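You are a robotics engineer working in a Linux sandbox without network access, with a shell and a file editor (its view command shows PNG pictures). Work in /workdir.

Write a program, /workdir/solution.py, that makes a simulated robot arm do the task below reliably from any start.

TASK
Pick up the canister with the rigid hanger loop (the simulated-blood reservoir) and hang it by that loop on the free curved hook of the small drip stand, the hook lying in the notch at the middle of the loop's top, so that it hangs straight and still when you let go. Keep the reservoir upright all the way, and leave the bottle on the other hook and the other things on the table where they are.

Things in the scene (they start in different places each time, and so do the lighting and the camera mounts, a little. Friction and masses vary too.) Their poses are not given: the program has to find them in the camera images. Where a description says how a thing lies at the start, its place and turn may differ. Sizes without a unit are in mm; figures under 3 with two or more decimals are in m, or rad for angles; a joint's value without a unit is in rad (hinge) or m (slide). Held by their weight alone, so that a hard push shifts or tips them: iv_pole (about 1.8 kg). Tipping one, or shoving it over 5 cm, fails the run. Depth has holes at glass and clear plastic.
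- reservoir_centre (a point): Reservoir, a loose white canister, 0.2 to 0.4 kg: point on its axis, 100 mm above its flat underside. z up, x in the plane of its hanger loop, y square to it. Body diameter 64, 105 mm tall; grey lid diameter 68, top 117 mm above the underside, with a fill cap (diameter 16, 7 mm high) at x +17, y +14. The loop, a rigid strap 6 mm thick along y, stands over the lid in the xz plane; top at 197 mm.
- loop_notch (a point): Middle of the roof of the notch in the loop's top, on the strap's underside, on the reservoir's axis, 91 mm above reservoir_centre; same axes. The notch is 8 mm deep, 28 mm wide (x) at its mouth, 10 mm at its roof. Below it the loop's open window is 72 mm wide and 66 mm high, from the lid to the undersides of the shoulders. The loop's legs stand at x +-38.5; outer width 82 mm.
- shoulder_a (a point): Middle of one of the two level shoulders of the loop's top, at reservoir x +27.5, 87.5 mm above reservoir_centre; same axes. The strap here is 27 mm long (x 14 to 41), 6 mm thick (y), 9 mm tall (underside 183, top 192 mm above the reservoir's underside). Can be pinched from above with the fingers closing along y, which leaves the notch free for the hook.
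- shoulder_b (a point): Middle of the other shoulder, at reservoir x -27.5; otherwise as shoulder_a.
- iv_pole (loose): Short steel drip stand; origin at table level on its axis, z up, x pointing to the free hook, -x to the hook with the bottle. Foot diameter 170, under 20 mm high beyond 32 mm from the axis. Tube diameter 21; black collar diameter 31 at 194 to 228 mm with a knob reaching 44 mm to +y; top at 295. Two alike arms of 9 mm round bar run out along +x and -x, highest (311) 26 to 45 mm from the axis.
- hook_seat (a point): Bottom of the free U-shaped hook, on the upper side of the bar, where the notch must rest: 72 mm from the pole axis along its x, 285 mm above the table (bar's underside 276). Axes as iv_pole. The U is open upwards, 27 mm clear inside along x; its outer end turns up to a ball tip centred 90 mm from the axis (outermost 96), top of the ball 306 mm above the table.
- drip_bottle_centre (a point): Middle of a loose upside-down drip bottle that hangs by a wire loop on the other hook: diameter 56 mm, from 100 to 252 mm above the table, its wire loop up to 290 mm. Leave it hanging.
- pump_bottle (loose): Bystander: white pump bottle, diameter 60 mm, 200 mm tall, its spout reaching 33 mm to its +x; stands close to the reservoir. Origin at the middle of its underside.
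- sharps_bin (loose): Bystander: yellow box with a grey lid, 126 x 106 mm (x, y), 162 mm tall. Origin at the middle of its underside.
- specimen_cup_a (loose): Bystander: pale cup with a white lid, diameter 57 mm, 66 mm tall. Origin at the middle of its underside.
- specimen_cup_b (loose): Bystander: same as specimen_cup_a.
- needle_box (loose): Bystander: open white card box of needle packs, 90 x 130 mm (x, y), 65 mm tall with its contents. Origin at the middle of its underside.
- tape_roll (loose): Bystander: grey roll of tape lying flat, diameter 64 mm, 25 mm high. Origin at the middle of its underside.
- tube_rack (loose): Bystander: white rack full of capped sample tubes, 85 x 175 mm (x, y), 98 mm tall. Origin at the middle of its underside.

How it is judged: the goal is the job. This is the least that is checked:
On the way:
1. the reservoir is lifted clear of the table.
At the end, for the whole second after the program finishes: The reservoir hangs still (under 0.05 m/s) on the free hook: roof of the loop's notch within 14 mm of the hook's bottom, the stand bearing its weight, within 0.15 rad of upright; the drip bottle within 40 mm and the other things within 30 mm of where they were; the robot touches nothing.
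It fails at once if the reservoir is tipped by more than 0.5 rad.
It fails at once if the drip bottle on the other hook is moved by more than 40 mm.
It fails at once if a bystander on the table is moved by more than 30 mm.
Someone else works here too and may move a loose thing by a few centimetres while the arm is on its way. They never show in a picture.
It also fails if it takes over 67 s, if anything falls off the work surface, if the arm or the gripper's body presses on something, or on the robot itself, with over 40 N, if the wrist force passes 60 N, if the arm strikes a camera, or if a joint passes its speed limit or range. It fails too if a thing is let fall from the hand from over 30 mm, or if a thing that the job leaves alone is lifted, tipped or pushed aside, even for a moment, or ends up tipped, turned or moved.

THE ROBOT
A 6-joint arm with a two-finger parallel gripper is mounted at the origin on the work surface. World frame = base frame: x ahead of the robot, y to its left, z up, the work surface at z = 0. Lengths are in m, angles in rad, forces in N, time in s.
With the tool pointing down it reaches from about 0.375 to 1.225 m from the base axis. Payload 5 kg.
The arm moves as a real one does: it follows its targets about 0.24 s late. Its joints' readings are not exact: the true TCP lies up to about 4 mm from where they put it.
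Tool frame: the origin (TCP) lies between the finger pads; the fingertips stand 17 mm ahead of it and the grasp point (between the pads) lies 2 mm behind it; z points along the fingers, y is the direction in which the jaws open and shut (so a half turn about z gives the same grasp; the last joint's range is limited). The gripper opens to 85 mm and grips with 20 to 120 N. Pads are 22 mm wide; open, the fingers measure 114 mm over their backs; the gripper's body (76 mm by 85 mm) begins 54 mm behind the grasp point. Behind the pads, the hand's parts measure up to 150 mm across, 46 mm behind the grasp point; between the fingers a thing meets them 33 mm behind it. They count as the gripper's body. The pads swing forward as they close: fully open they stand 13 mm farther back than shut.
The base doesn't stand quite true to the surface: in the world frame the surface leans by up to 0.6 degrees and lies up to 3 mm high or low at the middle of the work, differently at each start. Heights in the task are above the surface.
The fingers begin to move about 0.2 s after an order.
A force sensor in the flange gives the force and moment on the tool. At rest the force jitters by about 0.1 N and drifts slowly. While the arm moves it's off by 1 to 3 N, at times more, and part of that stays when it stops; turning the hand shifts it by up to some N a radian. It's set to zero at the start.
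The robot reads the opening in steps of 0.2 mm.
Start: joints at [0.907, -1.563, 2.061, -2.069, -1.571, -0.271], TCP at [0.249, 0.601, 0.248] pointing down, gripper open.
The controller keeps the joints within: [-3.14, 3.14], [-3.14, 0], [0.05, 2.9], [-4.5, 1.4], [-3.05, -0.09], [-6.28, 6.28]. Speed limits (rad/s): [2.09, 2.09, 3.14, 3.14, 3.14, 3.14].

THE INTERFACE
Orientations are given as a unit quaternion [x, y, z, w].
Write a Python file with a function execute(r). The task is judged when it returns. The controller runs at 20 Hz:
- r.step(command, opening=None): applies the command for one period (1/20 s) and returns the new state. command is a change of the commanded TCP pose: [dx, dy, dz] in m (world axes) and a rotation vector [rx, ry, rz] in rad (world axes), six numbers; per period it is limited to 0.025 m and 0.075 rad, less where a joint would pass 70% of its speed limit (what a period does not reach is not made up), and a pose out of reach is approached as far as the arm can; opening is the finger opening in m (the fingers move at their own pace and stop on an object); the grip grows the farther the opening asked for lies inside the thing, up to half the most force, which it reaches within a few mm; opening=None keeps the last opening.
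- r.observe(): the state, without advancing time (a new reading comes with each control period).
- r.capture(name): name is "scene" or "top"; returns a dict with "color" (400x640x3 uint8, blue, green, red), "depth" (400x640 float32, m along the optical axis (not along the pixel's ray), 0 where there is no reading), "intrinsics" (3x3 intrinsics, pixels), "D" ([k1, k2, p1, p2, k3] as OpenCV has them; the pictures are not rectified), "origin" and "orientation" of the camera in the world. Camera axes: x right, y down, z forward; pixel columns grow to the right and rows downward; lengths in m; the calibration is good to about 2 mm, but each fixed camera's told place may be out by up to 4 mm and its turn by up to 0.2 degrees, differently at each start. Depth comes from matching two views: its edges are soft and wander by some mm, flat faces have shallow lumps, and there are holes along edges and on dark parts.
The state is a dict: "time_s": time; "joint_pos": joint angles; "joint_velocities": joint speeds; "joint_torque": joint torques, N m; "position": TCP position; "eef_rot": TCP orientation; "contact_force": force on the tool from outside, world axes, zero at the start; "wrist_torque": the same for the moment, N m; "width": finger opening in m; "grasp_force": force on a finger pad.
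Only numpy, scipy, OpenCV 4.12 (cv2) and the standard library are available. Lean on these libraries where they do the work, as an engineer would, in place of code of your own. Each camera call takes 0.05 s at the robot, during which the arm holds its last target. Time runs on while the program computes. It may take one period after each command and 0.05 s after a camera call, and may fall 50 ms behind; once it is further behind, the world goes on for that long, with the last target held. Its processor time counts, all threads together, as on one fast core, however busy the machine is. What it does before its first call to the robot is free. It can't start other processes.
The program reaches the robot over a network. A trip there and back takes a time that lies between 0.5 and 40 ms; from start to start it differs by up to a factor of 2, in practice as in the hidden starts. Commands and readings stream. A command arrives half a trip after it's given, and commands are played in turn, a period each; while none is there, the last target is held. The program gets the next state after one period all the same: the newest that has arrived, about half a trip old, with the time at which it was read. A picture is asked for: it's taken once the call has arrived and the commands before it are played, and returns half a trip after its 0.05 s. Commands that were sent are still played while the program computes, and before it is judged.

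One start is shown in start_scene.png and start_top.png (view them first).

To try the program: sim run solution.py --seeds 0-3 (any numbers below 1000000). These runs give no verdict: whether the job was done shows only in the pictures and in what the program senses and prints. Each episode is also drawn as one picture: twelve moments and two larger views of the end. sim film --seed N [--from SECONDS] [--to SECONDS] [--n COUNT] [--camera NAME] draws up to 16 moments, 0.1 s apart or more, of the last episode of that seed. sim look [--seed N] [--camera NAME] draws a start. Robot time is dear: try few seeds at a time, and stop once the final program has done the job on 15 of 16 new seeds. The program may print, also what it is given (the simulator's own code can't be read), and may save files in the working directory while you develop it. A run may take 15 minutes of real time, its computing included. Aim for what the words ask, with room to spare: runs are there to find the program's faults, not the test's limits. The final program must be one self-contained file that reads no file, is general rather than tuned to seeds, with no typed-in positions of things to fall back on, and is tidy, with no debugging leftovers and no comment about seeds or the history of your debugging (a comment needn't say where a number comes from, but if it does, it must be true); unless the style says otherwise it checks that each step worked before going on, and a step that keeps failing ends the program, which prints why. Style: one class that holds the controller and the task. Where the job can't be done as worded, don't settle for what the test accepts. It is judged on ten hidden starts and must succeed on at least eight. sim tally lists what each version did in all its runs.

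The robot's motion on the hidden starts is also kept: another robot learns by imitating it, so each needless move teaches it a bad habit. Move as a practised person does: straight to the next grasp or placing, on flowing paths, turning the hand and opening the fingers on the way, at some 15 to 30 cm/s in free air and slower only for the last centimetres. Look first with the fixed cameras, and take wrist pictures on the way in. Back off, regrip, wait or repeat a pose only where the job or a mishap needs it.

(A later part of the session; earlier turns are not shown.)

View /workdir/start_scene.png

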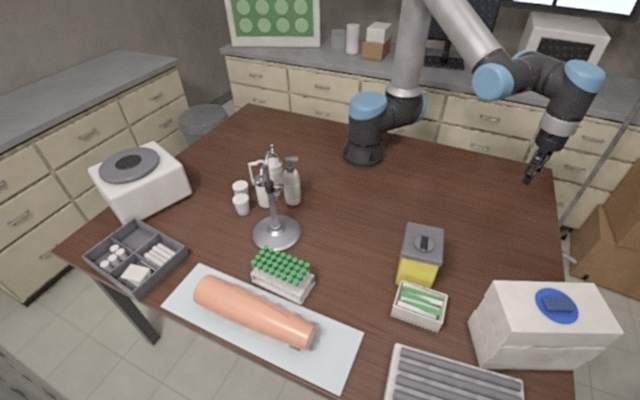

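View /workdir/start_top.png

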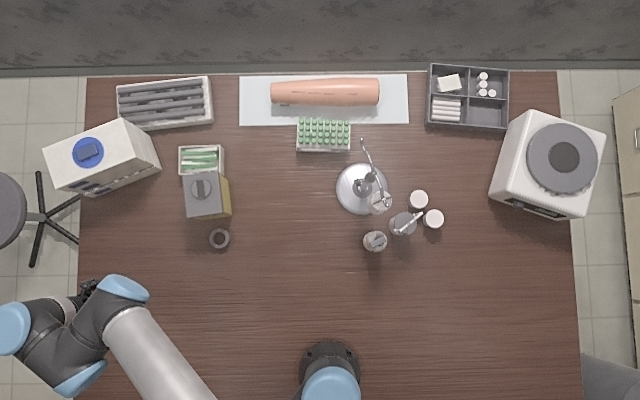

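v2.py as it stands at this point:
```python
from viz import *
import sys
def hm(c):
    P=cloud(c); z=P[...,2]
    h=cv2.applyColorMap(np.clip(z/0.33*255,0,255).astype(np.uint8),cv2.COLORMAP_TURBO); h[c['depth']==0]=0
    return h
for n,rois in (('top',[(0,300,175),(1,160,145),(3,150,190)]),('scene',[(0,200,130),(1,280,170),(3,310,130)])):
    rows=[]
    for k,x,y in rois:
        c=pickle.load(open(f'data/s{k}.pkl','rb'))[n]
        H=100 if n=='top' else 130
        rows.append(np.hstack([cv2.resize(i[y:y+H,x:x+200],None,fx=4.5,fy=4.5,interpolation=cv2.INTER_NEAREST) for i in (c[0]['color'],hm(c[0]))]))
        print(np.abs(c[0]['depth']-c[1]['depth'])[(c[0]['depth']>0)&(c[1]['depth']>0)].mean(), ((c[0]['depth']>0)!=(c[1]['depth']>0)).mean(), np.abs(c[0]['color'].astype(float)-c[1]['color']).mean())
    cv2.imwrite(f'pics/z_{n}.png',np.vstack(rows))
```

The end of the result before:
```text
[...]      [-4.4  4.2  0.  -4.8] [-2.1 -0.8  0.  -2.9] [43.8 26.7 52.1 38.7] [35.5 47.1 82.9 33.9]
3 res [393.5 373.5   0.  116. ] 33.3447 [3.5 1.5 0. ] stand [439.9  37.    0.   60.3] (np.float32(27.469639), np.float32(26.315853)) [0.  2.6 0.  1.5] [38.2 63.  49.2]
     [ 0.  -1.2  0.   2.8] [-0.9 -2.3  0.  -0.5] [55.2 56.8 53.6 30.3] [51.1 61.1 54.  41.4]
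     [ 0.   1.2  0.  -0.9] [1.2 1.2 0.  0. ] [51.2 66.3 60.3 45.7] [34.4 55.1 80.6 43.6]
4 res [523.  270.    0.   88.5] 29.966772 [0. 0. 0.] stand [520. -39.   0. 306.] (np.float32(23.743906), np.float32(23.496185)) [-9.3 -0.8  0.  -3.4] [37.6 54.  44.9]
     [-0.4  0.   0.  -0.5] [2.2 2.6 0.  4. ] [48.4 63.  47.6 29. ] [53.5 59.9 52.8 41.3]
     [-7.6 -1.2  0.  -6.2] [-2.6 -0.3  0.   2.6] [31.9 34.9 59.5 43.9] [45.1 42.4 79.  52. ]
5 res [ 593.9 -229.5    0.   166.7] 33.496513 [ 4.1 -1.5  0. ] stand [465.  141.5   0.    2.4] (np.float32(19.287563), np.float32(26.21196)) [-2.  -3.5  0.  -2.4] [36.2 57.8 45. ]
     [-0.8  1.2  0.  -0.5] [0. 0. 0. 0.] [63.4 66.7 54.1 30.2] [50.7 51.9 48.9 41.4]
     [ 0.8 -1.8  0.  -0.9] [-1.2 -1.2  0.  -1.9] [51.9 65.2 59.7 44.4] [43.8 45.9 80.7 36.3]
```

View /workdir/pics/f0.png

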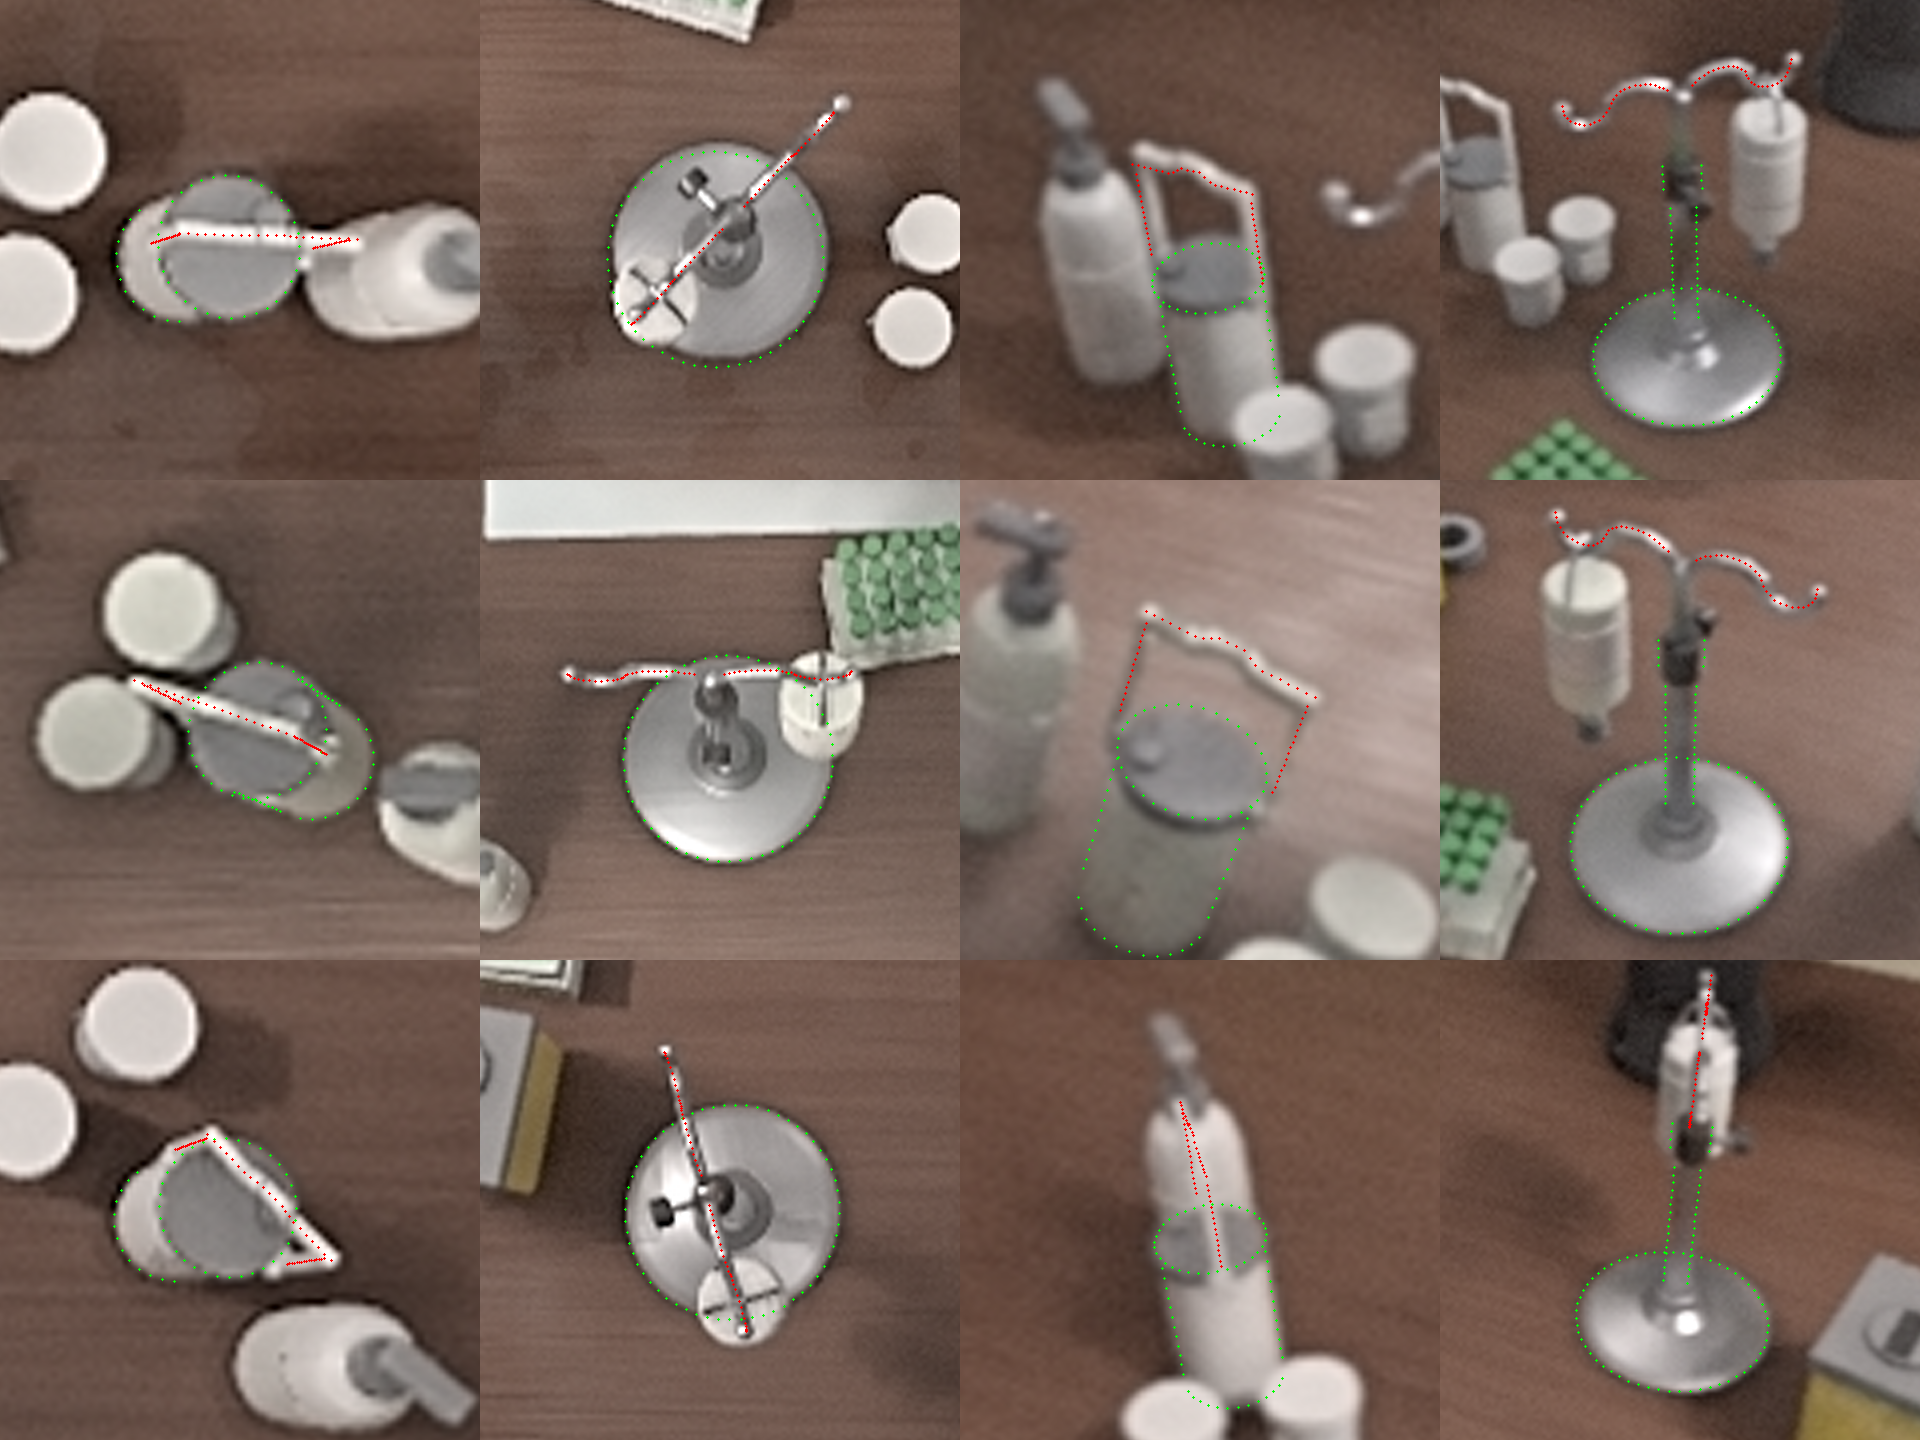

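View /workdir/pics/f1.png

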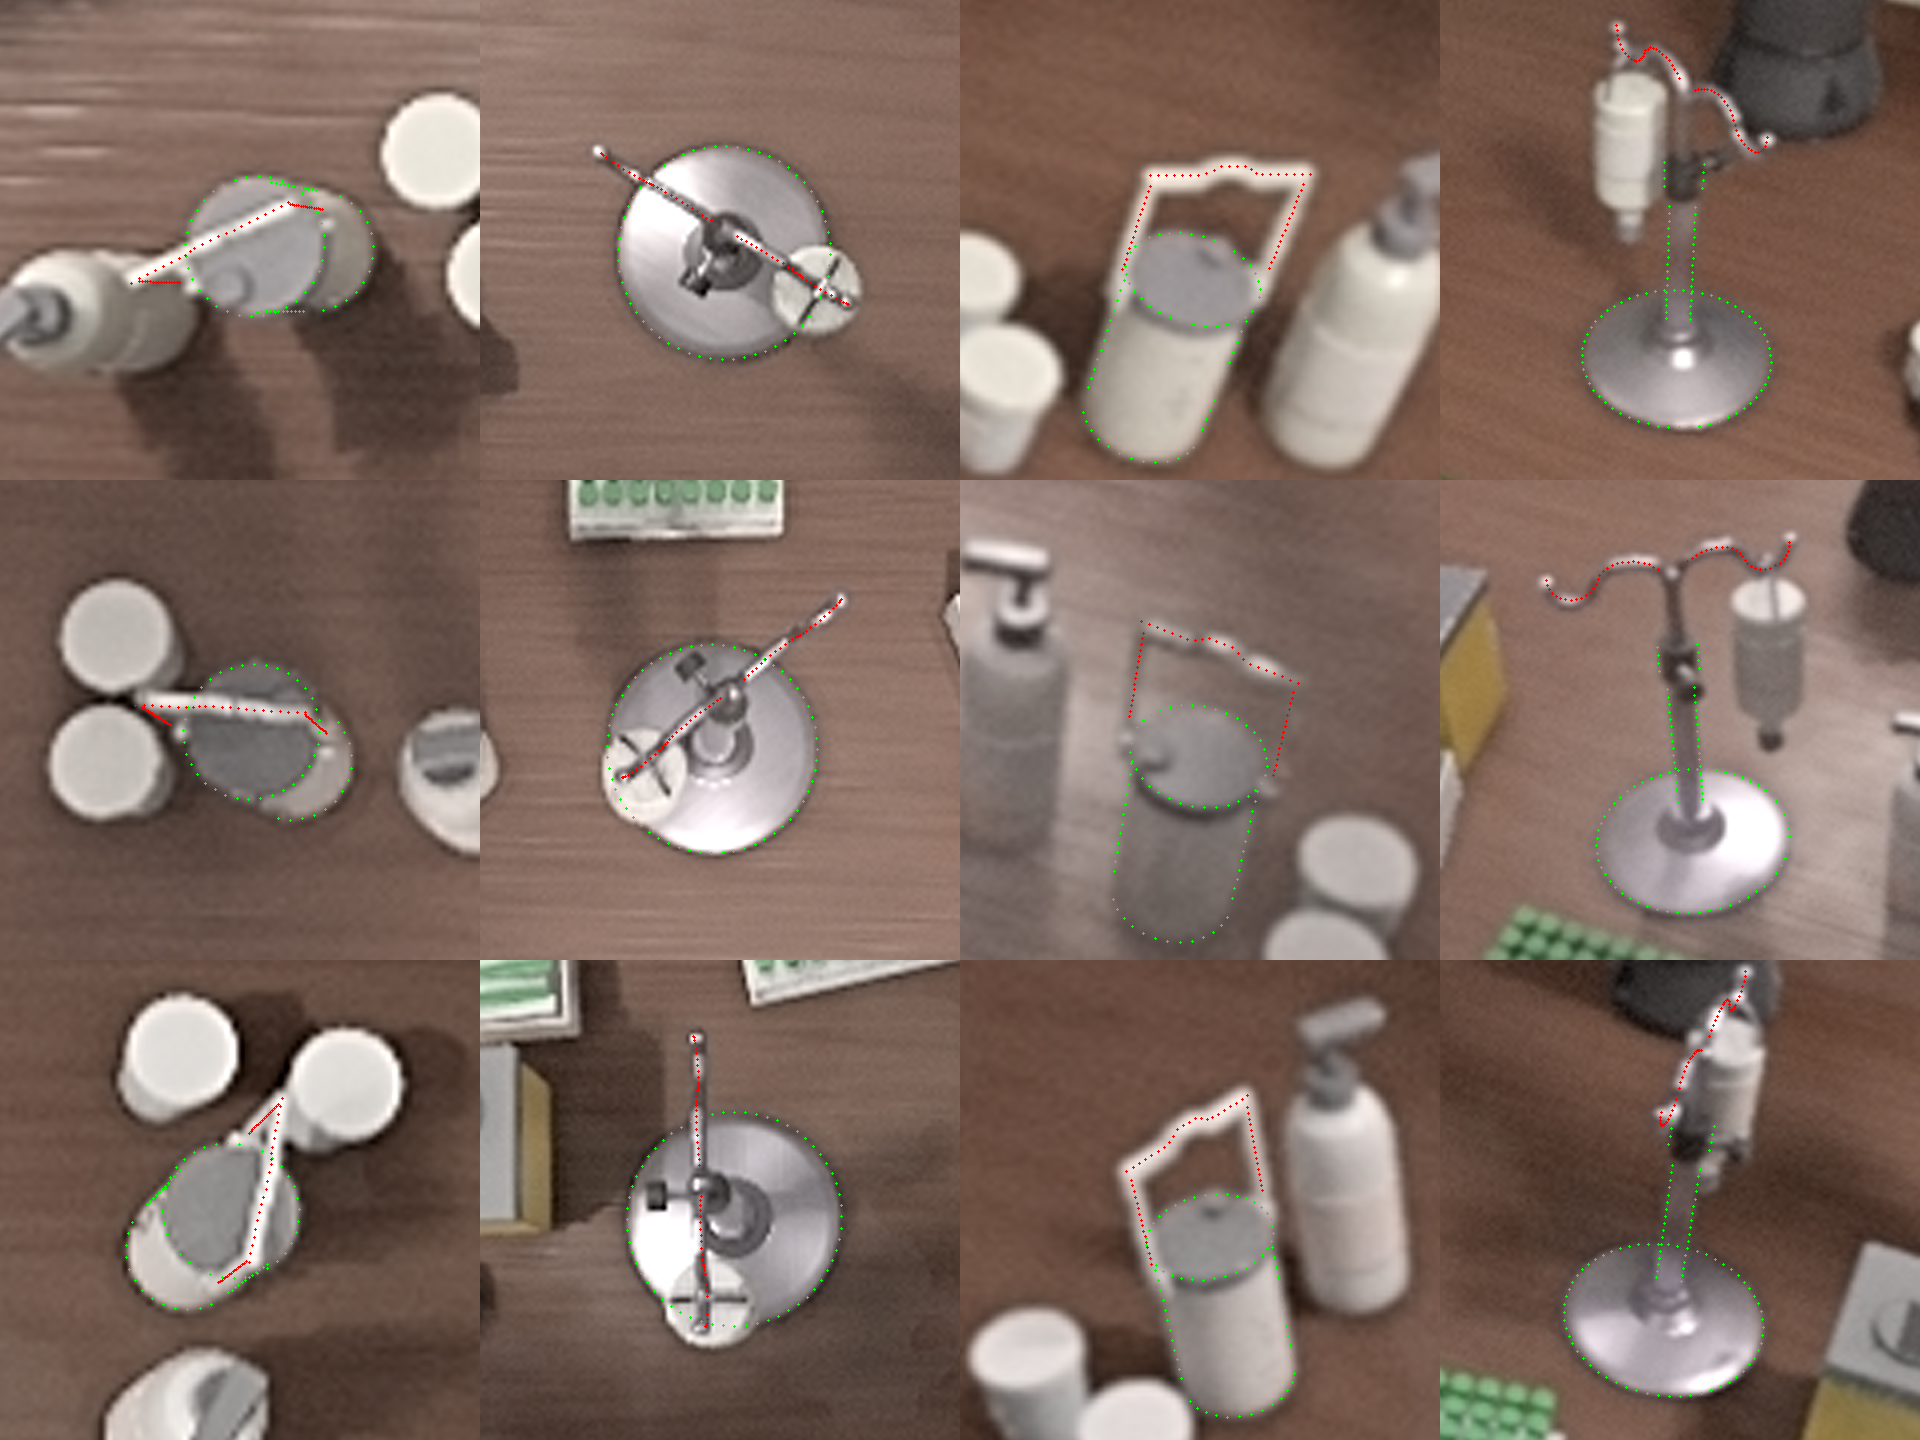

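```bash
cd /workdir; cat > solution.py <<'E'
"""Hang the reservoir by its loop on the free hook of the drip stand.

Depth finds the things roughly; their outlines in the colour pictures fix them
finely. The hand pinches one shoulder of the loop from above, carries it round
to the front of the hook, looks at loop and hook in one picture, threads the
loop on and lowers it until the wrist feels the hook.

All poses are [x, y, z, yaw] in the table frame: the world frame, levelled so
that the table is the plane z = 0. Units are m, rad, N and s.
"""
from collections import namedtuple

import cv2
import numpy as np
from scipy.ndimage import gaussian_filter1d
from scipy.spatial import ConvexHull, cKDTree
from scipy.spatial.transform import Rotation

cv2.setNumThreads(1)

PERIOD = 0.05
UP = np.array([0.0, 0.0, 1.0])
WORK_CENTRE = np.array([0.55, 0.0, 0.0])
WORK_HALF = np.array([0.32, 0.58])
CAMERAS = ("top", "scene")

# Reservoir, stand and hand.
NOTCH_Z = 0.191          # notch roof above the reservoir's underside
PINCH_X = 0.029          # pinch point: from the reservoir's axis ...
PINCH_Z = 0.190          # ... and above its underside
SEAT_X, SEAT_Z = 0.072, 0.285
BOTTLE_X = -0.072
STAND_TOP = 0.311
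GATE_X = 0.150           # from here the loop goes straight in over the hook
THREAD_Z = 0.134         # underside height that centres the hook in the window
ROUND_STAND = [(-0.19, 0.07), (-0.12, 0.13), (0.08, 0.125), (0.14, 0.06)]
FINGER_AHEAD = 0.017
OPEN_TO_GRASP, OPEN_TO_RELEASE = 0.044, 0.030
STRAP_WIDTHS = (0.003, 0.010)

# Motion.
FREE_SPEED, CARRY_SPEED, NEAR_SPEED, TOUCH_SPEED = 0.30, 0.25, 0.09, 0.012
TURN_SPEED = 1.1
ACCELERATION = 0.6
BUMP_FORCE, TOUCH_FORCE = 7.0, 1.2
TRIES = 3

# Brightness and two boosted colour differences: grey things on a brown table.
TO_FEATURES = np.float32([[0.58, 0.58, 0.58], [-1.4, 0.0, 1.4], [0.0, -1.4, 1.4]])

View = namedtuple("View", "features depth K R origin")
# For depth: walls (radius, z0, z1), discs (radius, z), empty rings (radius, z).
Solid = namedtuple("Solid", "walls discs empty")
# For colour: thin bars (points, tangents, half widths), rims (radius, z,
# only the near half shows) and the sides of walls (radius, z0, z1).
Outline = namedtuple("Outline", "bars rims walls")


def heading(yaw):
    return np.stack([np.cos(yaw), np.sin(yaw), np.zeros_like(yaw)], -1)


def ring(radius, z, count):
    return radius * heading(np.arange(count) * 2 * np.pi / count) + z * UP


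def moved_by(pose, x=0.0, y=0.0, z=0.0):
    """The pose shifted along its own axes."""
    return pose + np.r_[x * heading(pose[3]) + y * heading(pose[3] + np.pi / 2) + z * UP, 0]


def seen_from(pose, point):
    """A point in the axes of a pose."""
    return Rotation.from_rotvec(-pose[3] * UP).apply(point[..., :3] - pose[:3])


def nearest_half_turn(yaw, reference):
    return reference + (yaw - reference + np.pi / 2) % np.pi - np.pi / 2


def resample(points, step):
    """Evenly spaced points along a polyline."""
    points = np.asarray(points, float)
    along = np.r_[0, np.cumsum(np.linalg.norm(np.diff(points[:, :3], axis=0), axis=1))]
    at = np.linspace(0, along[-1], int(along[-1] / step) + 3)
    return np.stack([np.interp(at, along, column) for column in points.T], 1)


def taut_string(points):
    """Corners of a string drawn tight over 2-D points, from the first to the last."""
    points = np.asarray(points, float)
    below = [points[[0, -1], 0].mean(), points[:, 1].min() - 1e3]
    corners = np.sort(ConvexHull(np.vstack([points, below])).vertices)
    return points[corners[:-1]]


def mirrored_bars(*bars):
    """Probes along bars given as (half width, corners) in mm in the xz plane, and their twins."""
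    lines = [(half / 1e3, resample([(side * x, 0, z) for x, z in corners], 4.0) / 1e3)
             for half, corners in bars for side in (1, -1)]
    tangents = np.vstack([np.gradient(line, axis=0) for _, line in lines])
    return (np.vstack([line for _, line in lines]),
            tangents / np.linalg.norm(tangents, axis=1, keepdims=True),
            np.concatenate([np.full(len(line), half) for half, line in lines]))


HOOK_BEND = [(72 - 18 * np.cos(a), 298.5 - 18 * np.sin(a)) for a in np.linspace(0.4, np.pi, 9)]
STAND_ARM = [(10, 297), (17, 302), (26, 306), (36, 307), (45, 305), (52, 299), *HOOK_BEND]
STAND_OUTLINE = Outline(
    bars=mirrored_bars((4.5, STAND_ARM)),
    rims=[(0.085, 0.004, False)],
    walls=[(0.0105, 0.05, 0.185), (0.0155, 0.198, 0.224)])
RESERVOIR_OUTLINE = Outline(
    bars=mirrored_bars((3.5, [(2, 194), (6, 194), (14, 188), (39, 188)]),
                       (3.0, [(38.5, 120), (38.5, 181)])),
    rims=[(0.034, 0.116, False), (0.034, 0.105, True), (0.032, 0.002, True)],
    walls=[(0.032, 0.01, 0.10)])
RESERVOIR_SOLID = Solid([(0.032, 0.03, 0.10)], [(0.024, 0.117)], [(0.05, 0.117), (0.02, 0.15)])
BOTTLE_SOLID = Solid([(0.028, 0.15, 0.24)], [(0.016, 0.252)], [(0.048, 0.22), (0.02, 0.06)])
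POLE_SOLID = Solid([(0.0105, 0.05, 0.18), (0.0155, 0.2, 0.222)], [(0.06, 0.014)], [(0.03, 0.1)])


def project(view, points):
    q = (points - view.origin).astype(np.float32) @ (view.K @ view.R.T).T.astype(np.float32)
    return q[..., :2] / q[..., 2:], q[..., 2]


def sample(image, pixels, interpolation=cv2.INTER_LINEAR):
    return cv2.remap(image, pixels.astype(np.float32), None, interpolation)


def depth_gap(view, points):
    """How far behind each point the camera sees a surface; NaN at holes."""
    pixels, z = project(view, points)
    depth = sample(view.depth, pixels, cv2.INTER_NEAREST)
    return np.where(depth > 0, depth - z, np.nan)


def point_cloud(view, stride):
    rows, columns = np.mgrid[:view.depth.shape[0]:stride, :view.depth.shape[1]:stride]
    depth = view.depth[::stride, ::stride]
    rays = np.dstack([columns * depth, rows * depth, depth])[depth > 0]
    return rays @ (view.R @ np.linalg.inv(view.K)).T + view.origin


def table_plane(view):
    """Slopes along x and y, and height at the middle of the work."""
    points = point_cloud(view, 4) - WORK_CENTRE
    points = points[(abs(points) < [*WORK_HALF, 0.025]).all(1)]
    design = np.c_[points[:, :2], np.ones(len(points))]
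    plane = np.array([0, 0, np.median(points[:, 2])])
    for tolerance in (0.012, 0.007, 0.005, 0.005):
        near = abs(design @ plane - points[:, 2]) < tolerance
        plane = np.linalg.lstsq(design[near], points[near, 2], rcond=None)[0]
    return plane


def depth_score(views, solid, poses):
    """For each pose: probes that lie on a seen surface, less those the depth contradicts."""
    places = poses[:, None, :3]
    discs = np.vstack([ring(r * k, z, n) for r, z in solid.discs for k, n in ((1, 10), (0.5, 4))])
    empty = np.vstack([ring(r, z, 10) for r, z in solid.empty])
    walls = np.array([(r, turn, z) for r, z0, z1 in solid.walls for z in np.linspace(z0, z1, 4)
                      for turn in ((-0.7, 0, 0.7) if r > 0.02 else (0,))])
    score = 0
    for view in views:
        sight = view.origin - places
        facing = np.arctan2(sight[..., 1], sight[..., 0]) + walls[:, 1]
        wall_points = walls[:, :1] * heading(facing) + walls[:, 2:] * UP
        walls_show = np.hypot(sight[..., 0], sight[..., 1]) > 0.5 * sight[..., 2]
        for points, weight, filled in ((wall_points, walls_show, 1), (discs, 1, 1), (empty, -1, 0)):
            gap = depth_gap(view, places + points)
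            match = np.maximum(1 - (gap / 0.018) ** 2, np.where(gap > 0, -filled, 0))
            score = score + np.nansum(weight * match, axis=1)
    return score


def crossings(view, points, tangents):
    """Pixels, image normals, pixels per metre and weights of probes on 3-D lines."""
    pixels, z = project(view, points)
    zoom = np.float32(view.K[0, 0]) / z
    along = (project(view, points + 0.002 * tangents)[0] - pixels) / (0.002 * zoom[..., None])
    length = np.hypot(along[..., 0], along[..., 1]) + 1e-6
    normals = along[..., ::-1] * np.float32([1, -1]) / length[..., None]
    hidden = (depth_gap(view, points[::len(points) // 12 + 1]) < -0.03).mean(0) > 0.5
    return pixels, normals, zoom, np.minimum(length, 1) * ~hidden


def outline_score(views, outline, poses):
    """For each pose: the mean contrast, from 0 to 1, along the unhidden outline."""
    places = poses[:, None, :3]
    turns = Rotation.from_rotvec(-poses[:, 3:] * UP).as_matrix()
    bar_points, bar_tangents, half_widths = outline.bars
    total, count = 0, 1
    for view in views:
        sight = view.origin - poses[:, :3].mean(0)
        bearing = np.arctan2(sight[1], sight[0])
        edges = []
        for r, z, near_half in outline.rims:
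            rim = ring(r, z, int(14 + 550 * r))
            rim = rim[rim @ heading(bearing) > 0.2 * r] if near_half else rim
            edges += [(p, t) for p, t in zip(rim, np.cross(UP, rim) / r)]
        if np.hypot(*sight[:2]) > 0.25 * sight[2]:
            left = heading(bearing + np.pi / 2)
            edges += [(side * r * left + z * UP, UP) for r, z0, z1 in outline.walls
                      for side in (1, -1) for z in np.arange(z0, z1, 0.008)]
        edges = np.array(edges)

        pixels, normals, _, edge_weight = crossings(view, places + edges[:, 0], edges[:, 1])
        step = sample(view.features, pixels + 0.8 * normals) - sample(view.features, pixels - 0.8 * normals)
        edge = np.sqrt(np.einsum("ijk,ijk->ij", step, step))

        pixels, normals, zoom, bar_weight = crossings(view, places + bar_points @ turns, bar_tangents @ turns)
        aside = normals * (half_widths * zoom + 0.7)[..., None]
        middle = sample(view.features, pixels)
        ridge = np.einsum("ijk,ijk->ij", middle - sample(view.features, pixels + aside),
                          middle - sample(view.features, pixels - aside))
        bar = np.sqrt(np.maximum(ridge, 0))

        for contrast, weight in ((edge, edge_weight), (bar, bar_weight)):
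            total = total + (weight * contrast / (contrast + 80)).sum(1)
            count += weight.sum(1).mean()
    return total / count


def grid(pose, reach=0.0, step=1.0, turns=(0.0,)):
    """Poses round a pose: shifted in x and y by up to reach, and turned."""
    x, y = (np.arange(-n, n + 1) * step for n in np.round(np.broadcast_to(reach, 2) / step))
    return pose + np.stack(np.meshgrid(x, y, [0.0], turns), -1).reshape(-1, 4)


def best(score, views, model, poses):
    return poses[np.argmax(score(views, model, poses))]


def fit_outline(views, outline, pose, reach=0.006, turn=0.1):
    """The pose near the given one whose outline fits the pictures best."""
    turns = np.linspace(-turn, turn, 7)
    for size, step in ((reach, 0.002), (0.002, 0.001), (0.001, 0.0005)):
        pose = best(outline_score, views, outline, grid(pose, size, step))
        if turn:
            pose = best(outline_score, views, outline, grid(pose, turns=turns))
            turns = turns / 2
    return pose


def find_solid(views, solid, pose, reach):
    pose = best(depth_score, views, solid, grid(pose, reach, 0.012))
    return best(depth_score, views, solid, grid(pose, 0.012, 0.003))


def find_reservoir(views, near, reach):
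    pose = find_solid(views, RESERVOIR_SOLID, near, reach)
    poses = grid(pose, 0.003, 0.003, np.arange(-1.6, 1.6, 0.16))
    return fit_outline(views, RESERVOIR_OUTLINE, best(outline_score, views, RESERVOIR_OUTLINE, poses))


def find_stand(views, near, reach):
    """The hanging bottle is the easiest part to find; the pole stands on a circle round it."""
    bottle = find_solid(views, BOTTLE_SOLID, moved_by(near, BOTTLE_X), reach)
    poses = grid(bottle, turns=np.arange(-np.pi, np.pi, 0.06))
    poses[:, :3] -= BOTTLE_X * heading(poses[:, 3])
    pose = best(depth_score, views, POLE_SOLID, poses)
    return fit_outline(views, STAND_OUTLINE, pose, 0.012, 0.2)


def timed_path(corners, rounding, speed, end_speed, start_speed):
    """One pose per period along a polyline with rounded corners, slow at its end."""
    spacing = 0.002
    line = resample(corners, spacing)
    pad = len(line) - 1
    line = np.pad(line, ((pad, pad), (0, 0)), "reflect", reflect_type="odd")
    line = gaussian_filter1d(line, min(rounding / spacing, pad / 4), axis=0)[pad:-pad]
    steps = np.diff(line, axis=0)
    length = np.linalg.norm(steps[:, :3], axis=1) + 1e-9
    gone = np.cumsum(length) - length / 2
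    left = length.sum() - gone
    pace = np.min([np.full_like(gone, speed),
                   np.sqrt(start_speed ** 2 + 2 * ACCELERATION * gone),
                   np.sqrt(2 * ACCELERATION * left),
                   np.sqrt(end_speed ** 2 + ACCELERATION * np.maximum(left - 0.03, 0))], axis=0)
    clock = np.r_[0, np.cumsum(np.maximum(length / pace, abs(steps[:, 3]) / TURN_SPEED))]
    ticks = np.arange(1, clock[-1] / PERIOD + 1) * PERIOD
    return np.stack([np.interp(ticks, clock, column) for column in line.T], 1)


class ReservoirHanger:
    """The arm's controller and the steps of the task."""

    def __init__(self, robot):
        self.robot = robot
        self.level = Rotation.identity()
        self.rectify = {}
        self.camera_shift = {name: np.zeros(3) for name in CAMERAS}
        self.depth_scale = {name: 1.0 for name in CAMERAS}
        self.state = robot.observe()
        self.target_position = np.array(self.state["position"])
        self.target_rotation = Rotation.from_quat(self.state["eef_rot"])
        self.target = None       # commanded pose of the hand
        self.velocity = np.zeros(4)
        self.reservoir = None
        self.stand = None
        self.clutter = np.empty((0, 3))
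        self.held_at = None      # the reservoir's underside in the hand's axes

    def run(self):
        self.survey()
        self.attempt("grasp the loop", self.grasp, self.back_off_reservoir)
        self.attempt("seat the loop on the hook", self.hang, self.back_off_hook)
        self.let_go()
        self.check_hanging()

    def attempt(self, what, step, recover):
        """Run a step, which returns None or what went wrong, until it works."""
        for _ in range(TRIES):
            trouble = step()
            if trouble is None:
                return
            print(f"Failed to {what}: {trouble}")
            recover()
        raise RuntimeError(f"could not {what} in {TRIES} tries")

    # ---- Controller

    def to_table(self, point):
        return self.level.apply(point - WORK_CENTRE) + WORK_CENTRE

    def hand(self):
        """The measured pose of the hand."""
        x_axis = (self.level * Rotation.from_quat(self.state["eef_rot"])).as_matrix()[:, 0]
        yaw = np.arctan2(x_axis[1], x_axis[0])
        if self.target is not None:
            yaw = nearest_half_turn(yaw, self.target[3])
        return np.r_[self.to_table(self.state["position"]), yaw]

    def force(self):
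        return np.array(self.state["contact_force"])

    def command(self, pose, opening=None):
        """Steer the hand, pointing down, towards a pose for one period."""
        tilt = self.level.inv()
        position = tilt.apply(pose[:3] - WORK_CENTRE) + WORK_CENTRE
        rotation = tilt * Rotation.from_euler("xz", [np.pi, pose[3]])
        shift = position - self.target_position
        turn = (rotation * self.target_rotation.inv()).as_rotvec()
        shift /= max(1, np.linalg.norm(shift) / 0.024)
        turn /= max(1, np.linalg.norm(turn) / 0.072)
        self.state = self.robot.step(np.r_[shift, turn], opening)
        self.target_position = self.target_position + shift
        self.target_rotation = Rotation.from_rotvec(turn) * self.target_rotation
        self.velocity = (pose - self.target) / PERIOD
        self.target = np.array(pose)

    def hold(self, done, timeout, opening=None):
        """Keep still until done() holds; False if it never does."""
        for _ in range(round(timeout / PERIOD)):
            self.command(self.target, opening)
            if done():
                return True
        return False

    def halt(self):
        """Stop where the arm is now, rather than where its target has run on to."""
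        here = self.hand()
        for _ in range(6):
            self.command(here)

    def plan(self, corners, rounding, speed, end_speed=NEAR_SPEED):
        """A timed path through the corners that carries on from the present motion."""
        start = [self.target, self.target + 0.1 * self.velocity]
        return timed_path([*start, *corners], rounding, speed, end_speed, np.linalg.norm(self.velocity[:3]))

    def follow(self, path, opening=None, looks=(), has_moved=None):
        """Play a path. Returns "done", "bumped", or "moved" if a look on the way says so."""
        forces = [self.force()]
        for i, pose in enumerate(path):
            self.command(pose, opening)
            forces.append(self.force())
            if np.linalg.norm(forces[-1] - forces[max(0, i - 5)]) > BUMP_FORCE:
                self.halt()
                return "bumped"
            if i in looks and has_moved():
                return "moved"
        self.velocity = np.zeros(4)
        return "done"

    def arch(self, track, floor, yaw):
        """Corners along an xy track, drawn tight over the floor heights, turning on the way."""
        along = np.linspace(0, 1, len(track))
        heights = np.interp(along, *taut_string(np.c_[along, floor]).T)
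        turned = np.interp(along, [0, 0.85], [self.target[3], yaw])
        return list(np.c_[track, heights, turned])

    def clutter_height(self, track, radius):
        """The tallest thing within a radius of each point of an xy track."""
        nearby = cKDTree(self.clutter[:, :2]).query_ball_point(track, radius)
        return np.array([self.clutter[found, 2].max(initial=0.0) for found in nearby])

    # ---- Looking

    def view(self, name, shot):
        """A picture, rectified and placed in the table frame."""
        K = np.array(shot["intrinsics"])
        if name not in self.rectify:
            size = shot["depth"].shape[::-1]
            self.rectify[name] = cv2.initUndistortRectifyMap(K, np.array(shot["D"]), None, K, size, cv2.CV_32FC1)
        color = cv2.remap(shot["color"], *self.rectify[name], cv2.INTER_CUBIC)
        depth = cv2.remap(shot["depth"], *self.rectify[name], cv2.INTER_NEAREST)
        return View(cv2.transform(color.astype(np.float32), TO_FEATURES),
                    depth * np.float32(self.depth_scale[name]), K,
                    (self.level * Rotation.from_quat(shot["orientation"])).as_matrix(),
                    self.to_table(shot["origin"]) + self.camera_shift[name])

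    def look(self, name):
        return self.view(name, self.robot.capture(name))

    def survey(self):
        """Level the frame, find reservoir and stand, and make the two cameras agree."""
        shots = {name: self.robot.capture(name) for name in CAMERAS}
        planes = {name: table_plane(self.view(name, shots[name])) for name in CAMERAS}
        slope = np.mean(list(planes.values()), axis=0)
        self.level = Rotation.from_rotvec([-slope[1], slope[0], 0])
        for name in CAMERAS:
            height = shots[name]["origin"][2]
            self.depth_scale[name] = height / (height - planes[name][2])
        self.target = self.hand()

        views = top, scene = [self.view(name, shots[name]) for name in CAMERAS]
        centre = np.r_[WORK_CENTRE, 0]
        stand = find_stand(views, centre, WORK_HALF)
        by_top, by_scene = (fit_outline([view], STAND_OUTLINE, stand, 0.016) for view in views)
        disagreement = (by_scene - by_top)[:3]
        self.camera_shift = {"top": 0.35 * disagreement, "scene": -0.65 * disagreement}
        views = [view._replace(origin=view.origin + self.camera_shift[name])
                 for name, view in zip(CAMERAS, views)]
        self.stand = fit_outline(views, STAND_OUTLINE, by_top + np.r_[self.camera_shift["top"], 0], 0.002)
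        self.reservoir = find_reservoir(views, centre, WORK_HALF)
        for name, solid, pose in (("stand", POLE_SOLID, self.stand), ("reservoir", RESERVOIR_SOLID, self.reservoir)):
            if depth_score(views, solid, pose[None])[0] < 8:
                raise RuntimeError(f"the cameras do not show the {name}")
        self.note_clutter(views)

    def note_clutter(self, views):
        """Remember what stands on the table, apart from reservoir, stand and hand."""
        points = np.vstack([point_cloud(view, 2) for view in views])
        points = points[(abs(points[:, :2] - WORK_CENTRE[:2]) < WORK_HALF + 0.1).all(1)
                        & (points[:, 2] > 0.05) & (points[:, 2] < 0.215)]
        at_stand = seen_from(self.stand, points)
        off_stand = np.hypot(at_stand[:, 0] - np.clip(at_stand[:, 0], BOTTLE_X, SEAT_X), at_stand[:, 1])
        off_reservoir = np.linalg.norm(points[:, :2] - self.reservoir[:2], axis=1)
        self.clutter = np.vstack([self.clutter, points[(off_stand > 0.05) & (off_reservoir > 0.055)]])

    def relocate(self, scene, pose, find, outline):
        """The new pose of a thing if someone has moved it, else None."""
        def clearly_better(views, other):
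            old, new = (outline_score(views, outline, p[None])[0] for p in (pose, other))
            return new > 1.2 * old and np.linalg.norm(other[:2] - pose[:2]) > 0.005

        if not clearly_better([scene], find([scene], pose, 0.06)):
            return None
        views = [scene, self.look("top")]
        found = find(views, pose, 0.06)
        return found if clearly_better(views, found) else None

    def reservoir_has_moved(self):
        found = self.relocate(self.look("scene"), self.reservoir, find_reservoir, RESERVOIR_OUTLINE)
        if found is not None:
            self.reservoir = found
        return found is not None

    def stand_has_moved(self, scene=None):
        found = self.relocate(scene or self.look("scene"), self.stand, find_stand, STAND_OUTLINE)
        if found is not None:
            self.stand = found
        return found is not None

    # ---- Grasping

    def pinch_pose(self):
        """The hand on whichever shoulder is farther from tall neighbours."""
        yaw = nearest_half_turn(self.reservoir[3], self.target[3])
        tall = np.vstack([self.clutter[self.clutter[:, 2] > 0.14, :2], self.stand[:2]])
        shoulders = [moved_by(np.r_[self.reservoir[:3], yaw], x, 0, PINCH_Z) for x in (PINCH_X, -PINCH_X)]
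        return max(shoulders, key=lambda pose: np.linalg.norm(tall - pose[:2], axis=1).min())

    def reach_path(self, pinch):
        hover = moved_by(pinch, z=0.075)
        track = resample([self.target[:2], hover[:2]], 0.01)
        floor = self.clutter_height(track, 0.07) + FINGER_AHEAD + 0.035
        at_stand = seen_from(self.stand, np.c_[track, np.zeros(len(track))])
        off_stand = np.hypot(np.maximum(abs(at_stand[:, 0]) - 0.095, 0), at_stand[:, 1])
        over_stand = np.interp(off_stand, [0.07, 0.13], [STAND_TOP + FINGER_AHEAD + 0.04, 0])
        floor = np.maximum(floor, over_stand)
        floor[0] = self.target[2]
        floor[-1] = max(floor[-1], hover[2])
        rounding = min(0.025, np.linalg.norm(track[-1] - track[0]) / 4 + 0.002)
        return self.plan([*self.arch(track, floor, pinch[3])[3:-1], hover, pinch], rounding, FREE_SPEED)

    def grasp(self):
        for _ in range(TRIES + 1):
            pinch = self.pinch_pose()
            path = self.reach_path(pinch)
            away = np.linalg.norm(path[:, :3] - pinch[:3], axis=1)
            looks = [np.argmax(away < d) for d in (0.20, 0.055) if away[0] > d]
            outcome = self.follow(path, OPEN_TO_GRASP, looks, self.reservoir_has_moved)
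            if outcome != "moved":
                break
        if outcome != "done":
            return f"the way in ended as '{outcome}'"
        self.hold(lambda: np.linalg.norm(self.hand()[:3] - pinch[:3]) < 0.008, 1.0)
        self.command(pinch, 0.0)
        views = [self.look(name) for name in CAMERAS]
        self.note_clutter(views)
        if not self.hold(lambda: self.state["grasp_force"] > 25 and self.state["width"] < STRAP_WIDTHS[1], 2.0) \
                or self.state["width"] < STRAP_WIDTHS[0]:
            return f"the fingers closed to {self.state['width'] * 1e3:.1f} mm"
        self.held_at = seen_from(pinch, self.reservoir)
        return None

    def back_off_reservoir(self):
        self.hold(lambda: self.state["width"] > OPEN_TO_RELEASE, 1.0, OPEN_TO_GRASP)
        above = np.r_[self.target[:2], max(self.target[2], PINCH_Z + 0.09), self.target[3]]
        self.follow(self.plan([above], 0.005, CARRY_SPEED))
        self.hold(lambda: False, 0.3)
        self.reservoir = find_reservoir([self.look(name) for name in CAMERAS], self.reservoir, 0.08)

    # ---- Hanging

    def hand_for(self, reservoir):
        """The hand's pose that puts the held reservoir at a pose."""
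        return moved_by(reservoir, *-self.held_at)

    def before_stand(self, x, z):
        """The reservoir's pose on the line of the hook, its loop square to it."""
        place = moved_by(self.stand, x, 0, z)[:3]
        return np.r_[place, nearest_half_turn(self.stand[3] + np.pi / 2, self.target[3])]

    def carry_path(self):
        """Up, round the stand and over the clutter, to the gate in front of the hook."""
        start, gate = moved_by(self.target, *self.held_at), self.before_stand(GATE_X, THREAD_Z)
        x, y, _ = seen_from(self.stand, start)
        detour = [corner for corner in ROUND_STAND if corner[0] > x]
        route = taut_string([(x, abs(y)), *detour, (GATE_X, 0)])[1:-1] if detour else []
        route = [moved_by(self.stand, u, np.copysign(v, y))[:2] for u, v in route]
        track = resample([start[:2], *route, gate[:2]], 0.01)
        from_ends = np.min([np.linalg.norm(track - end[:2], axis=1) for end in (start, gate)], axis=0)
        floor = self.clutter_height(track, np.interp(from_ends, [0, 0.08], [0.058, 0.085])) + 0.03
        floor[0] = max(floor[:3].max(), start[2], 0.09)
        floor[-1] = max(floor[-1], THREAD_Z)
        corners = self.arch(track, floor, gate[3])
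        if self.velocity.any():
            corners = corners[3:]
        return self.plan([self.hand_for(pose) for pose in (*corners, gate)], 0.018, CARRY_SPEED, CARRY_SPEED)

    def holding(self):
        return STRAP_WIDTHS[0] < self.state["width"] < STRAP_WIDTHS[1]

    def sight_loop(self, scene, hand):
        """Correct the stand's place and the hold from one picture, so that its errors cancel."""
        self.stand = fit_outline([scene], STAND_OUTLINE, self.stand, 0.004, 0)
        expected = moved_by(hand, *self.held_at)
        seen = fit_outline([scene], RESERVOIR_OUTLINE, expected, 0.012, 0)
        if depth_score([scene], RESERVOIR_SOLID, seen[None])[0] < 2:
            raise RuntimeError("the reservoir is not seen hanging upright from the hand")
        self.held_at = seen_from(hand, seen)

    def hang(self):
        for _ in range(TRIES + 1):
            path = self.carry_path()
            away = np.linalg.norm(path[:, :2] - path[-1, :2], axis=1)
            looks = [np.argmax(away < 0.12)] if away[0] > 0.12 else []
            outcome = self.follow(path, None, looks, self.stand_has_moved)
            if outcome == "bumped":
                return "bumped into something on the way"
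            if outcome == "done":
                self.hold(lambda: np.linalg.norm(self.hand()[:3] - self.target[:3]) < 0.004, 1.0)
                scene = self.look("scene")
                hand = self.hand()
                if not self.stand_has_moved(scene):
                    break
        else:
            return "the stand keeps moving"
        if not self.holding():
            raise RuntimeError("the loop has slipped out of the fingers")
        self.sight_loop(scene, hand)

        seat_z = SEAT_Z - NOTCH_Z
        way_in = [(GATE_X - 0.03, THREAD_Z), (SEAT_X, THREAD_Z), (SEAT_X, seat_z + 0.008)]
        corners = [self.hand_for(self.before_stand(x, z)) for x, z in way_in]
        if self.follow(self.plan(corners, 0.008, 0.12, 0.05)) != "done":
            return "bumped while threading the loop"
        return self.lower_onto(self.hand_for(self.before_stand(SEAT_X, seat_z)))

    def lower_onto(self, seated):
        """Creep down until the hook pushes back."""
        forces = [self.force()]
        while self.hand()[2] > seated[2] - 0.010:
            self.command(moved_by(self.target, z=-TOUCH_SPEED * PERIOD))
            forces.append(self.force())
            push = forces[-1] - np.median(forces[-8:-2] or forces[:1], axis=0)
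            if push[2] > TOUCH_FORCE:
                height = self.hand()[2] - seated[2]
                self.halt()
                return None if height < 0.010 else f"touched {height * 1e3:.0f} mm too high"
        return "felt no hook under the loop"

    def back_off_hook(self):
        here = seen_from(self.stand, moved_by(self.target, *self.held_at))
        if abs(here[0] - SEAT_X) < GATE_X - SEAT_X and abs(here[1]) < 0.02:
            way_out = [(here[0], THREAD_Z), (GATE_X + 0.01, THREAD_Z)]
            self.follow(self.plan([self.hand_for(self.before_stand(x, z)) for x, z in way_out], 0.005, NEAR_SPEED))
        self.velocity = np.zeros(4)
        self.stand_has_moved()

    def let_go(self):
        if not self.hold(lambda: self.state["width"] > 0.018, 1.5, OPEN_TO_RELEASE):
            raise RuntimeError("the fingers did not open")
        if self.follow(self.plan([moved_by(self.target, z=0.08)], 0.005, 0.2, 0.2)) != "done":
            raise RuntimeError("the hand caught on something while leaving")

    def check_hanging(self):
        """See that the reservoir hangs under the hook, and give it time to stop swinging."""
        expected = self.before_stand(SEAT_X, SEAT_Z - NOTCH_Z)
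        places = []
        for _ in range(40):
            scene = self.look("scene")
            seen = fit_outline([scene], RESERVOIR_OUTLINE, expected, 0.012, 0)
            places.append(seen[:2])
            if len(places) >= 4 and np.ptp(places[-4:], axis=0).max() < 0.003:
                break
            self.hold(lambda: False, 0.1)
        else:
            raise RuntimeError("the reservoir does not come to rest")
        if depth_score([scene], RESERVOIR_SOLID, seen[None])[0] < 2:
            raise RuntimeError("the reservoir is not seen under the hook")
        print("The reservoir hangs on the hook.")


def execute(r):
    try:
        ReservoirHanger(r).run()
    except RuntimeError as reason:
        print(f"Stopped: {reason}")
E
cat > mkdev.py <<'E'
src=open('solution.py').read()
src+='''

import pickle,time as _t
class _Rec:
    def __init__(s,r): s.r=r; s.log=[]; s.shots=[]; s.ev=[]
    def observe(s): return s.r.observe()
    def step(s,c,o=None):
        st=s.r.step(c,o); s.log.append((np.array(c),o,st)); return st
    def capture(s,n):
        c=s.r.capture(n); s.shots.append((n,c,len(s.log),s.r.observe())); return c
def execute(r):
    np.set_printoptions(precision=1,suppress=True,linewidth=160)
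    rec=_Rec(r); h=ReservoirHanger(rec); U=np.array([1e3,1e3,1e3,57.3]); out=[]
    def wrap(n,f):
        g=getattr(h,n)
        def w(*a,**k):
            t0=h.state['time_s']; pre=dict(stand=h.stand,res=h.reservoir,held=h.held_at)
            v=g(*a,**k)
            rec.ev.append((n,len(rec.log),len(rec.shots),pre,dict(stand=h.stand,res=h.reservoir,held=h.held_at,hand=h.hand())))
            print('%.2f-%.2f'%(t0,r.observe()['time_s']),n,v,f(pre)); return v
        setattr(h,n,w)
    wrap('survey',lambda p:(h.reservoir*U,h.stand*U,h.camera_shift['scene']*1e3/.65))
    wrap('reservoir_has_moved',lambda p:(h.reservoir-p['res'])*U)
    wrap('stand_has_moved',lambda p:(h.stand-p['stand'])*U)
    wrap('grasp',lambda p:(h.state['width'],h.state['grasp_force'],h.force()))
    wrap('sight_loop',lambda p:((h.stand-p['stand'])*U,(h.held_at-p['held'])*1e3,h.force()))
    wrap('lower_onto',lambda p:((h.hand()-h.hand_for(h.before_stand(SEAT_X,SEAT_Z-NOTCH_Z)))*U,h.force()))
    wrap('let_go',lambda p:h.force())
    wrap('check_hanging',lambda p:'')
    try: h.run()
    except RuntimeError as e: print('Stopped',e)
    finally:
        ox=rec.shots[1][1]['origin'][0]
        pickle.dump(dict(log=rec.log,shots=rec.shots,ev=rec.ev,clutter=h.clutter),open('data/r_%.5f.pkl'%ox,'wb')); print('saved %.5f'%ox)
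'''
open('dev.py','w').write(src)
E
cat > off.py <<'E'
import pickle,time,numpy as np,solution as S
np.set_printoptions(precision=1,suppress=True,linewidth=160)
U=np.array([1e3,1e3,1e3,57.3])
class F:
    def __init__(s,d): s.d=d;s.i=0
    def observe(s): return s.d['s']
    def capture(s,n): return s.d[n][s.i]
for k in range(6):
    f=F(pickle.load(open(f'data/s{k}.pkl','rb')));h=S.ReservoirHanger(f);t=time.process_time();h.survey();t=time.process_time()-t
    print(k,h.reservoir*U,h.stand*U,h.camera_shift['scene']*1e3/.65,round(t,3))
    f.i=1
    for n in S.CAMERAS:
        v=h.look(n);t=time.process_time();a=S.find_reservoir([v],h.reservoir+[.03,.02,0,.2],.06);t1=time.process_time();b=S.find_stand([v],h.stand+[.03,.02,0,.2],.06);t2=time.process_time()
        a[3]=S.nearest_half_turn(a[3],h.reservoir[3])
        print('   ',n,(a-h.reservoir)*U,(b-h.stand)*U,round(t1-t,3),round(t2-t1,3),S.outline_score([v],S.RESERVOIR_OUTLINE,a[None])*100,S.outline_score([v],S.STAND_OUTLINE,b[None])*100,S.depth_score([v],S.RESERVOIR_SOLID,a[None]),S.depth_score([v],S.POLE_SOLID,b[None]))
    p=h.pinch_pose();path=h.reach_path(p);print('    reach',len(path),path[:,2].max()*1e3,p*U)
    h.target=p;h.held_at=S.seen_from(p,h.reservoir);path=h.carry_path();print('    carry',len(path),(path[::6]*U).round().tolist())
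E
OMP_NUM_THREADS=1 OPENBLAS_NUM_THREADS=1 python3 off.py
```

```text
0 [ 427.5 -264.     0.    85.4] [472.4 -29.3   0.  -44.8] [17.5  5.5 -0. ] 0.197
    top [-0.5  0.5  0.   0.9] [-1.1  1.9  0.   0.1] 0.01 0.009 [56.3] [54.7] [7.8] [6.2]
    scene [ 0.5  0.   0.  -0.6] [ 0.2  0.3  0.  -0.7] 0.013 0.01 [42.3] [41.4] [18.8] [17.]
    reach 80 367.9759878161465 [ 429.8 -235.1  190.    85.4]
    carry 36 [[430.0, -235.0, 192.0, 85.0], [430.0, -235.0, 232.0, 85.0], [430.0, -235.0, 307.0, 85.0], [470.0, -207.0, 340.0, 75.0], [531.0, -164.0, 333.0, 58.0], [585.0, -126.0, 326.0, 46.0]]
1 [529.5 365.5   0.   70. ] [596.4  85.5   0.   88.7] [-4.   5.5 -0. ] 0.242
    top [ 0.5  1.5  0.  -0.1] [-4.5  3.8  0.   4.5] 0.015 0.01 [48.4] [39.7] [10.4] [10.4]
    scene [0.5 0.  0.  2.3] [-0.2 -0.1  0.   0.3] 0.015 0.013 [28.4] [44.1] [24.5] [18.]
    reach 43 262.1465030620421 [539.4 392.8 190.   70. ]
    carry 46 [[539.0, 393.0, 192.0, 70.0], [539.0, 393.0, 232.0, 70.0], [539.0, 393.0, 307.0, 70.0], [552.0, 375.0, 374.0, 60.0], [575.0, 340.0, 412.0, 41.0], [596.0, 303.0, 413.0, 22.0], [615.0, 263.0, 373.0, 4.0], [627.0, 238.0, 329.0, -1.0]]
2 [ 443.5 -263.     0.    44.9] [417.2 134.3   0.   17.5] [ 5.  -2.5 -0. ] 0.231
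    top [ 0.5 -0.5  0.  -0.1] [-3.2 -7.3  0.  -4.3] 0.013 0.01 [56.6] [35.1] [6.8] [5.2]
    scene [-0.5  2.   0.  -1.1] [-0.3 -0.8  0.  -0.1] 0.014 0.012 [31.5] [33.5] [18.] [18.2]
    reach 80 367.97539059453965 [ 464.  -242.5  190.    44.9]
    carry 59 [[464.0, -243.0, 192.0, 45.0], [464.0, -243.0, 232.0, 45.0], [464.0, -243.0, 307.0, 45.0], [469.0, -222.0, 370.0, 48.0], [487.0, -150.0, 363.0, 60.0], [505.0, -77.0, 355.0, 71.0], [522.0, -5.0, 347.0, 83.0], [540.0, 68.0, 339.0, 95.0], [556.0, 140.0, 331.0, 106.0], [553.0, 198.0, 325.0, 107.0]]
3 [394.  373.    0.  -63.7] [440.   35.8   0.   60.3] [-1.5 -3.  -0. ] 0.242
    top [-0.5  2.   0.   0.4] [ 0.4  0.6  0.  -0.5] 0.015 0.01 [47.2] [49.3] [8.4] [9.4]
    scene [-1.5 -0.5  0.  -0.6] [-0.1  0.3  0.   0.3] 0.015 0.013 [48.9] [37.] [22.6] [18.3]
    reach 39 262.6022980499384 [406.9 347.  190.  116.3]
    carry 39 [[407.0, 347.0, 192.0, 116.0], [407.0, 347.0, 232.0, 116.0], [407.0, 347.0, 307.0, 116.0], [428.0, 317.0, 352.0, 122.0], [471.0, 256.0, 342.0, 135.0], [513.0, 195.0, 331.0, 147.0], [538.0, 155.0, 325.0, 150.0]]
4 [521.  270.5   0.  -92.6] [520.8 -37.6   0.  -50.5] [ 5.   3.5 -0. ] 0.234
    top [ 1.  -2.5  0.  -3.5] [-0.8  1.   0.   0.5] 0.015 0.011 [45.1] [49.6] [8.3] [6.7]
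    scene [0.  2.  0.  6.2] [-0.2  0.2  0.  -1. ] 0.016 0.014 [26.5] [36.8] [22.] [16.3]
    reach 47 262.7301194865246 [522.3 299.5 190.   87.4]
    carry 65 [[522.0, 299.0, 192.0, 87.0], [522.0, 299.0, 232.0, 87.0], [522.0, 299.0, 307.0, 87.0], [530.0, 285.0, 379.0, 86.0], [558.0, 236.0, 421.0, 79.0], [595.0, 171.0, 421.0, 71.0], [631.0, 106.0, 409.0, 62.0], [666.0, 41.0, 396.0, 54.0], [684.0, -29.0, 382.0, 45.0], [668.0, -99.0, 369.0, 40.0], [639.0, -134.0, 336.0, 39.0]]
5 [ 595.  -230.5    0.   -14. ] [463.7 141.4   0.    1.7] [ 2.  1. -0.] 0.233
    top [-2.   1.5  0.   0.4] [-34.7 -57.5   0.  -63.5] 0.012 0.009 [57.] [14.6] [9.9] [6.4]
    scene [ 1.   0.   0.  -0.1] [ 0.4 -0.4  0.  -1. ] 0.012 0.01 [48.8] [39.1] [22.4] [17.6]
    reach 83 367.9879555619049 [ 623.1 -237.5  190.   -14. ]
    carry 43 [[623.0, -238.0, 192.0, -14.0], [623.0, -238.0, 232.0, -14.0], [624.0, -204.0, 288.0, -23.0], [623.0, -131.0, 302.0, -42.0], [619.0, -57.0, 314.0, -60.0], [615.0, 18.0, 320.0, -78.0], [613.0, 89.0, 323.0, -88.0], [615.0, 117.0, 324.0, -88.0]]
```

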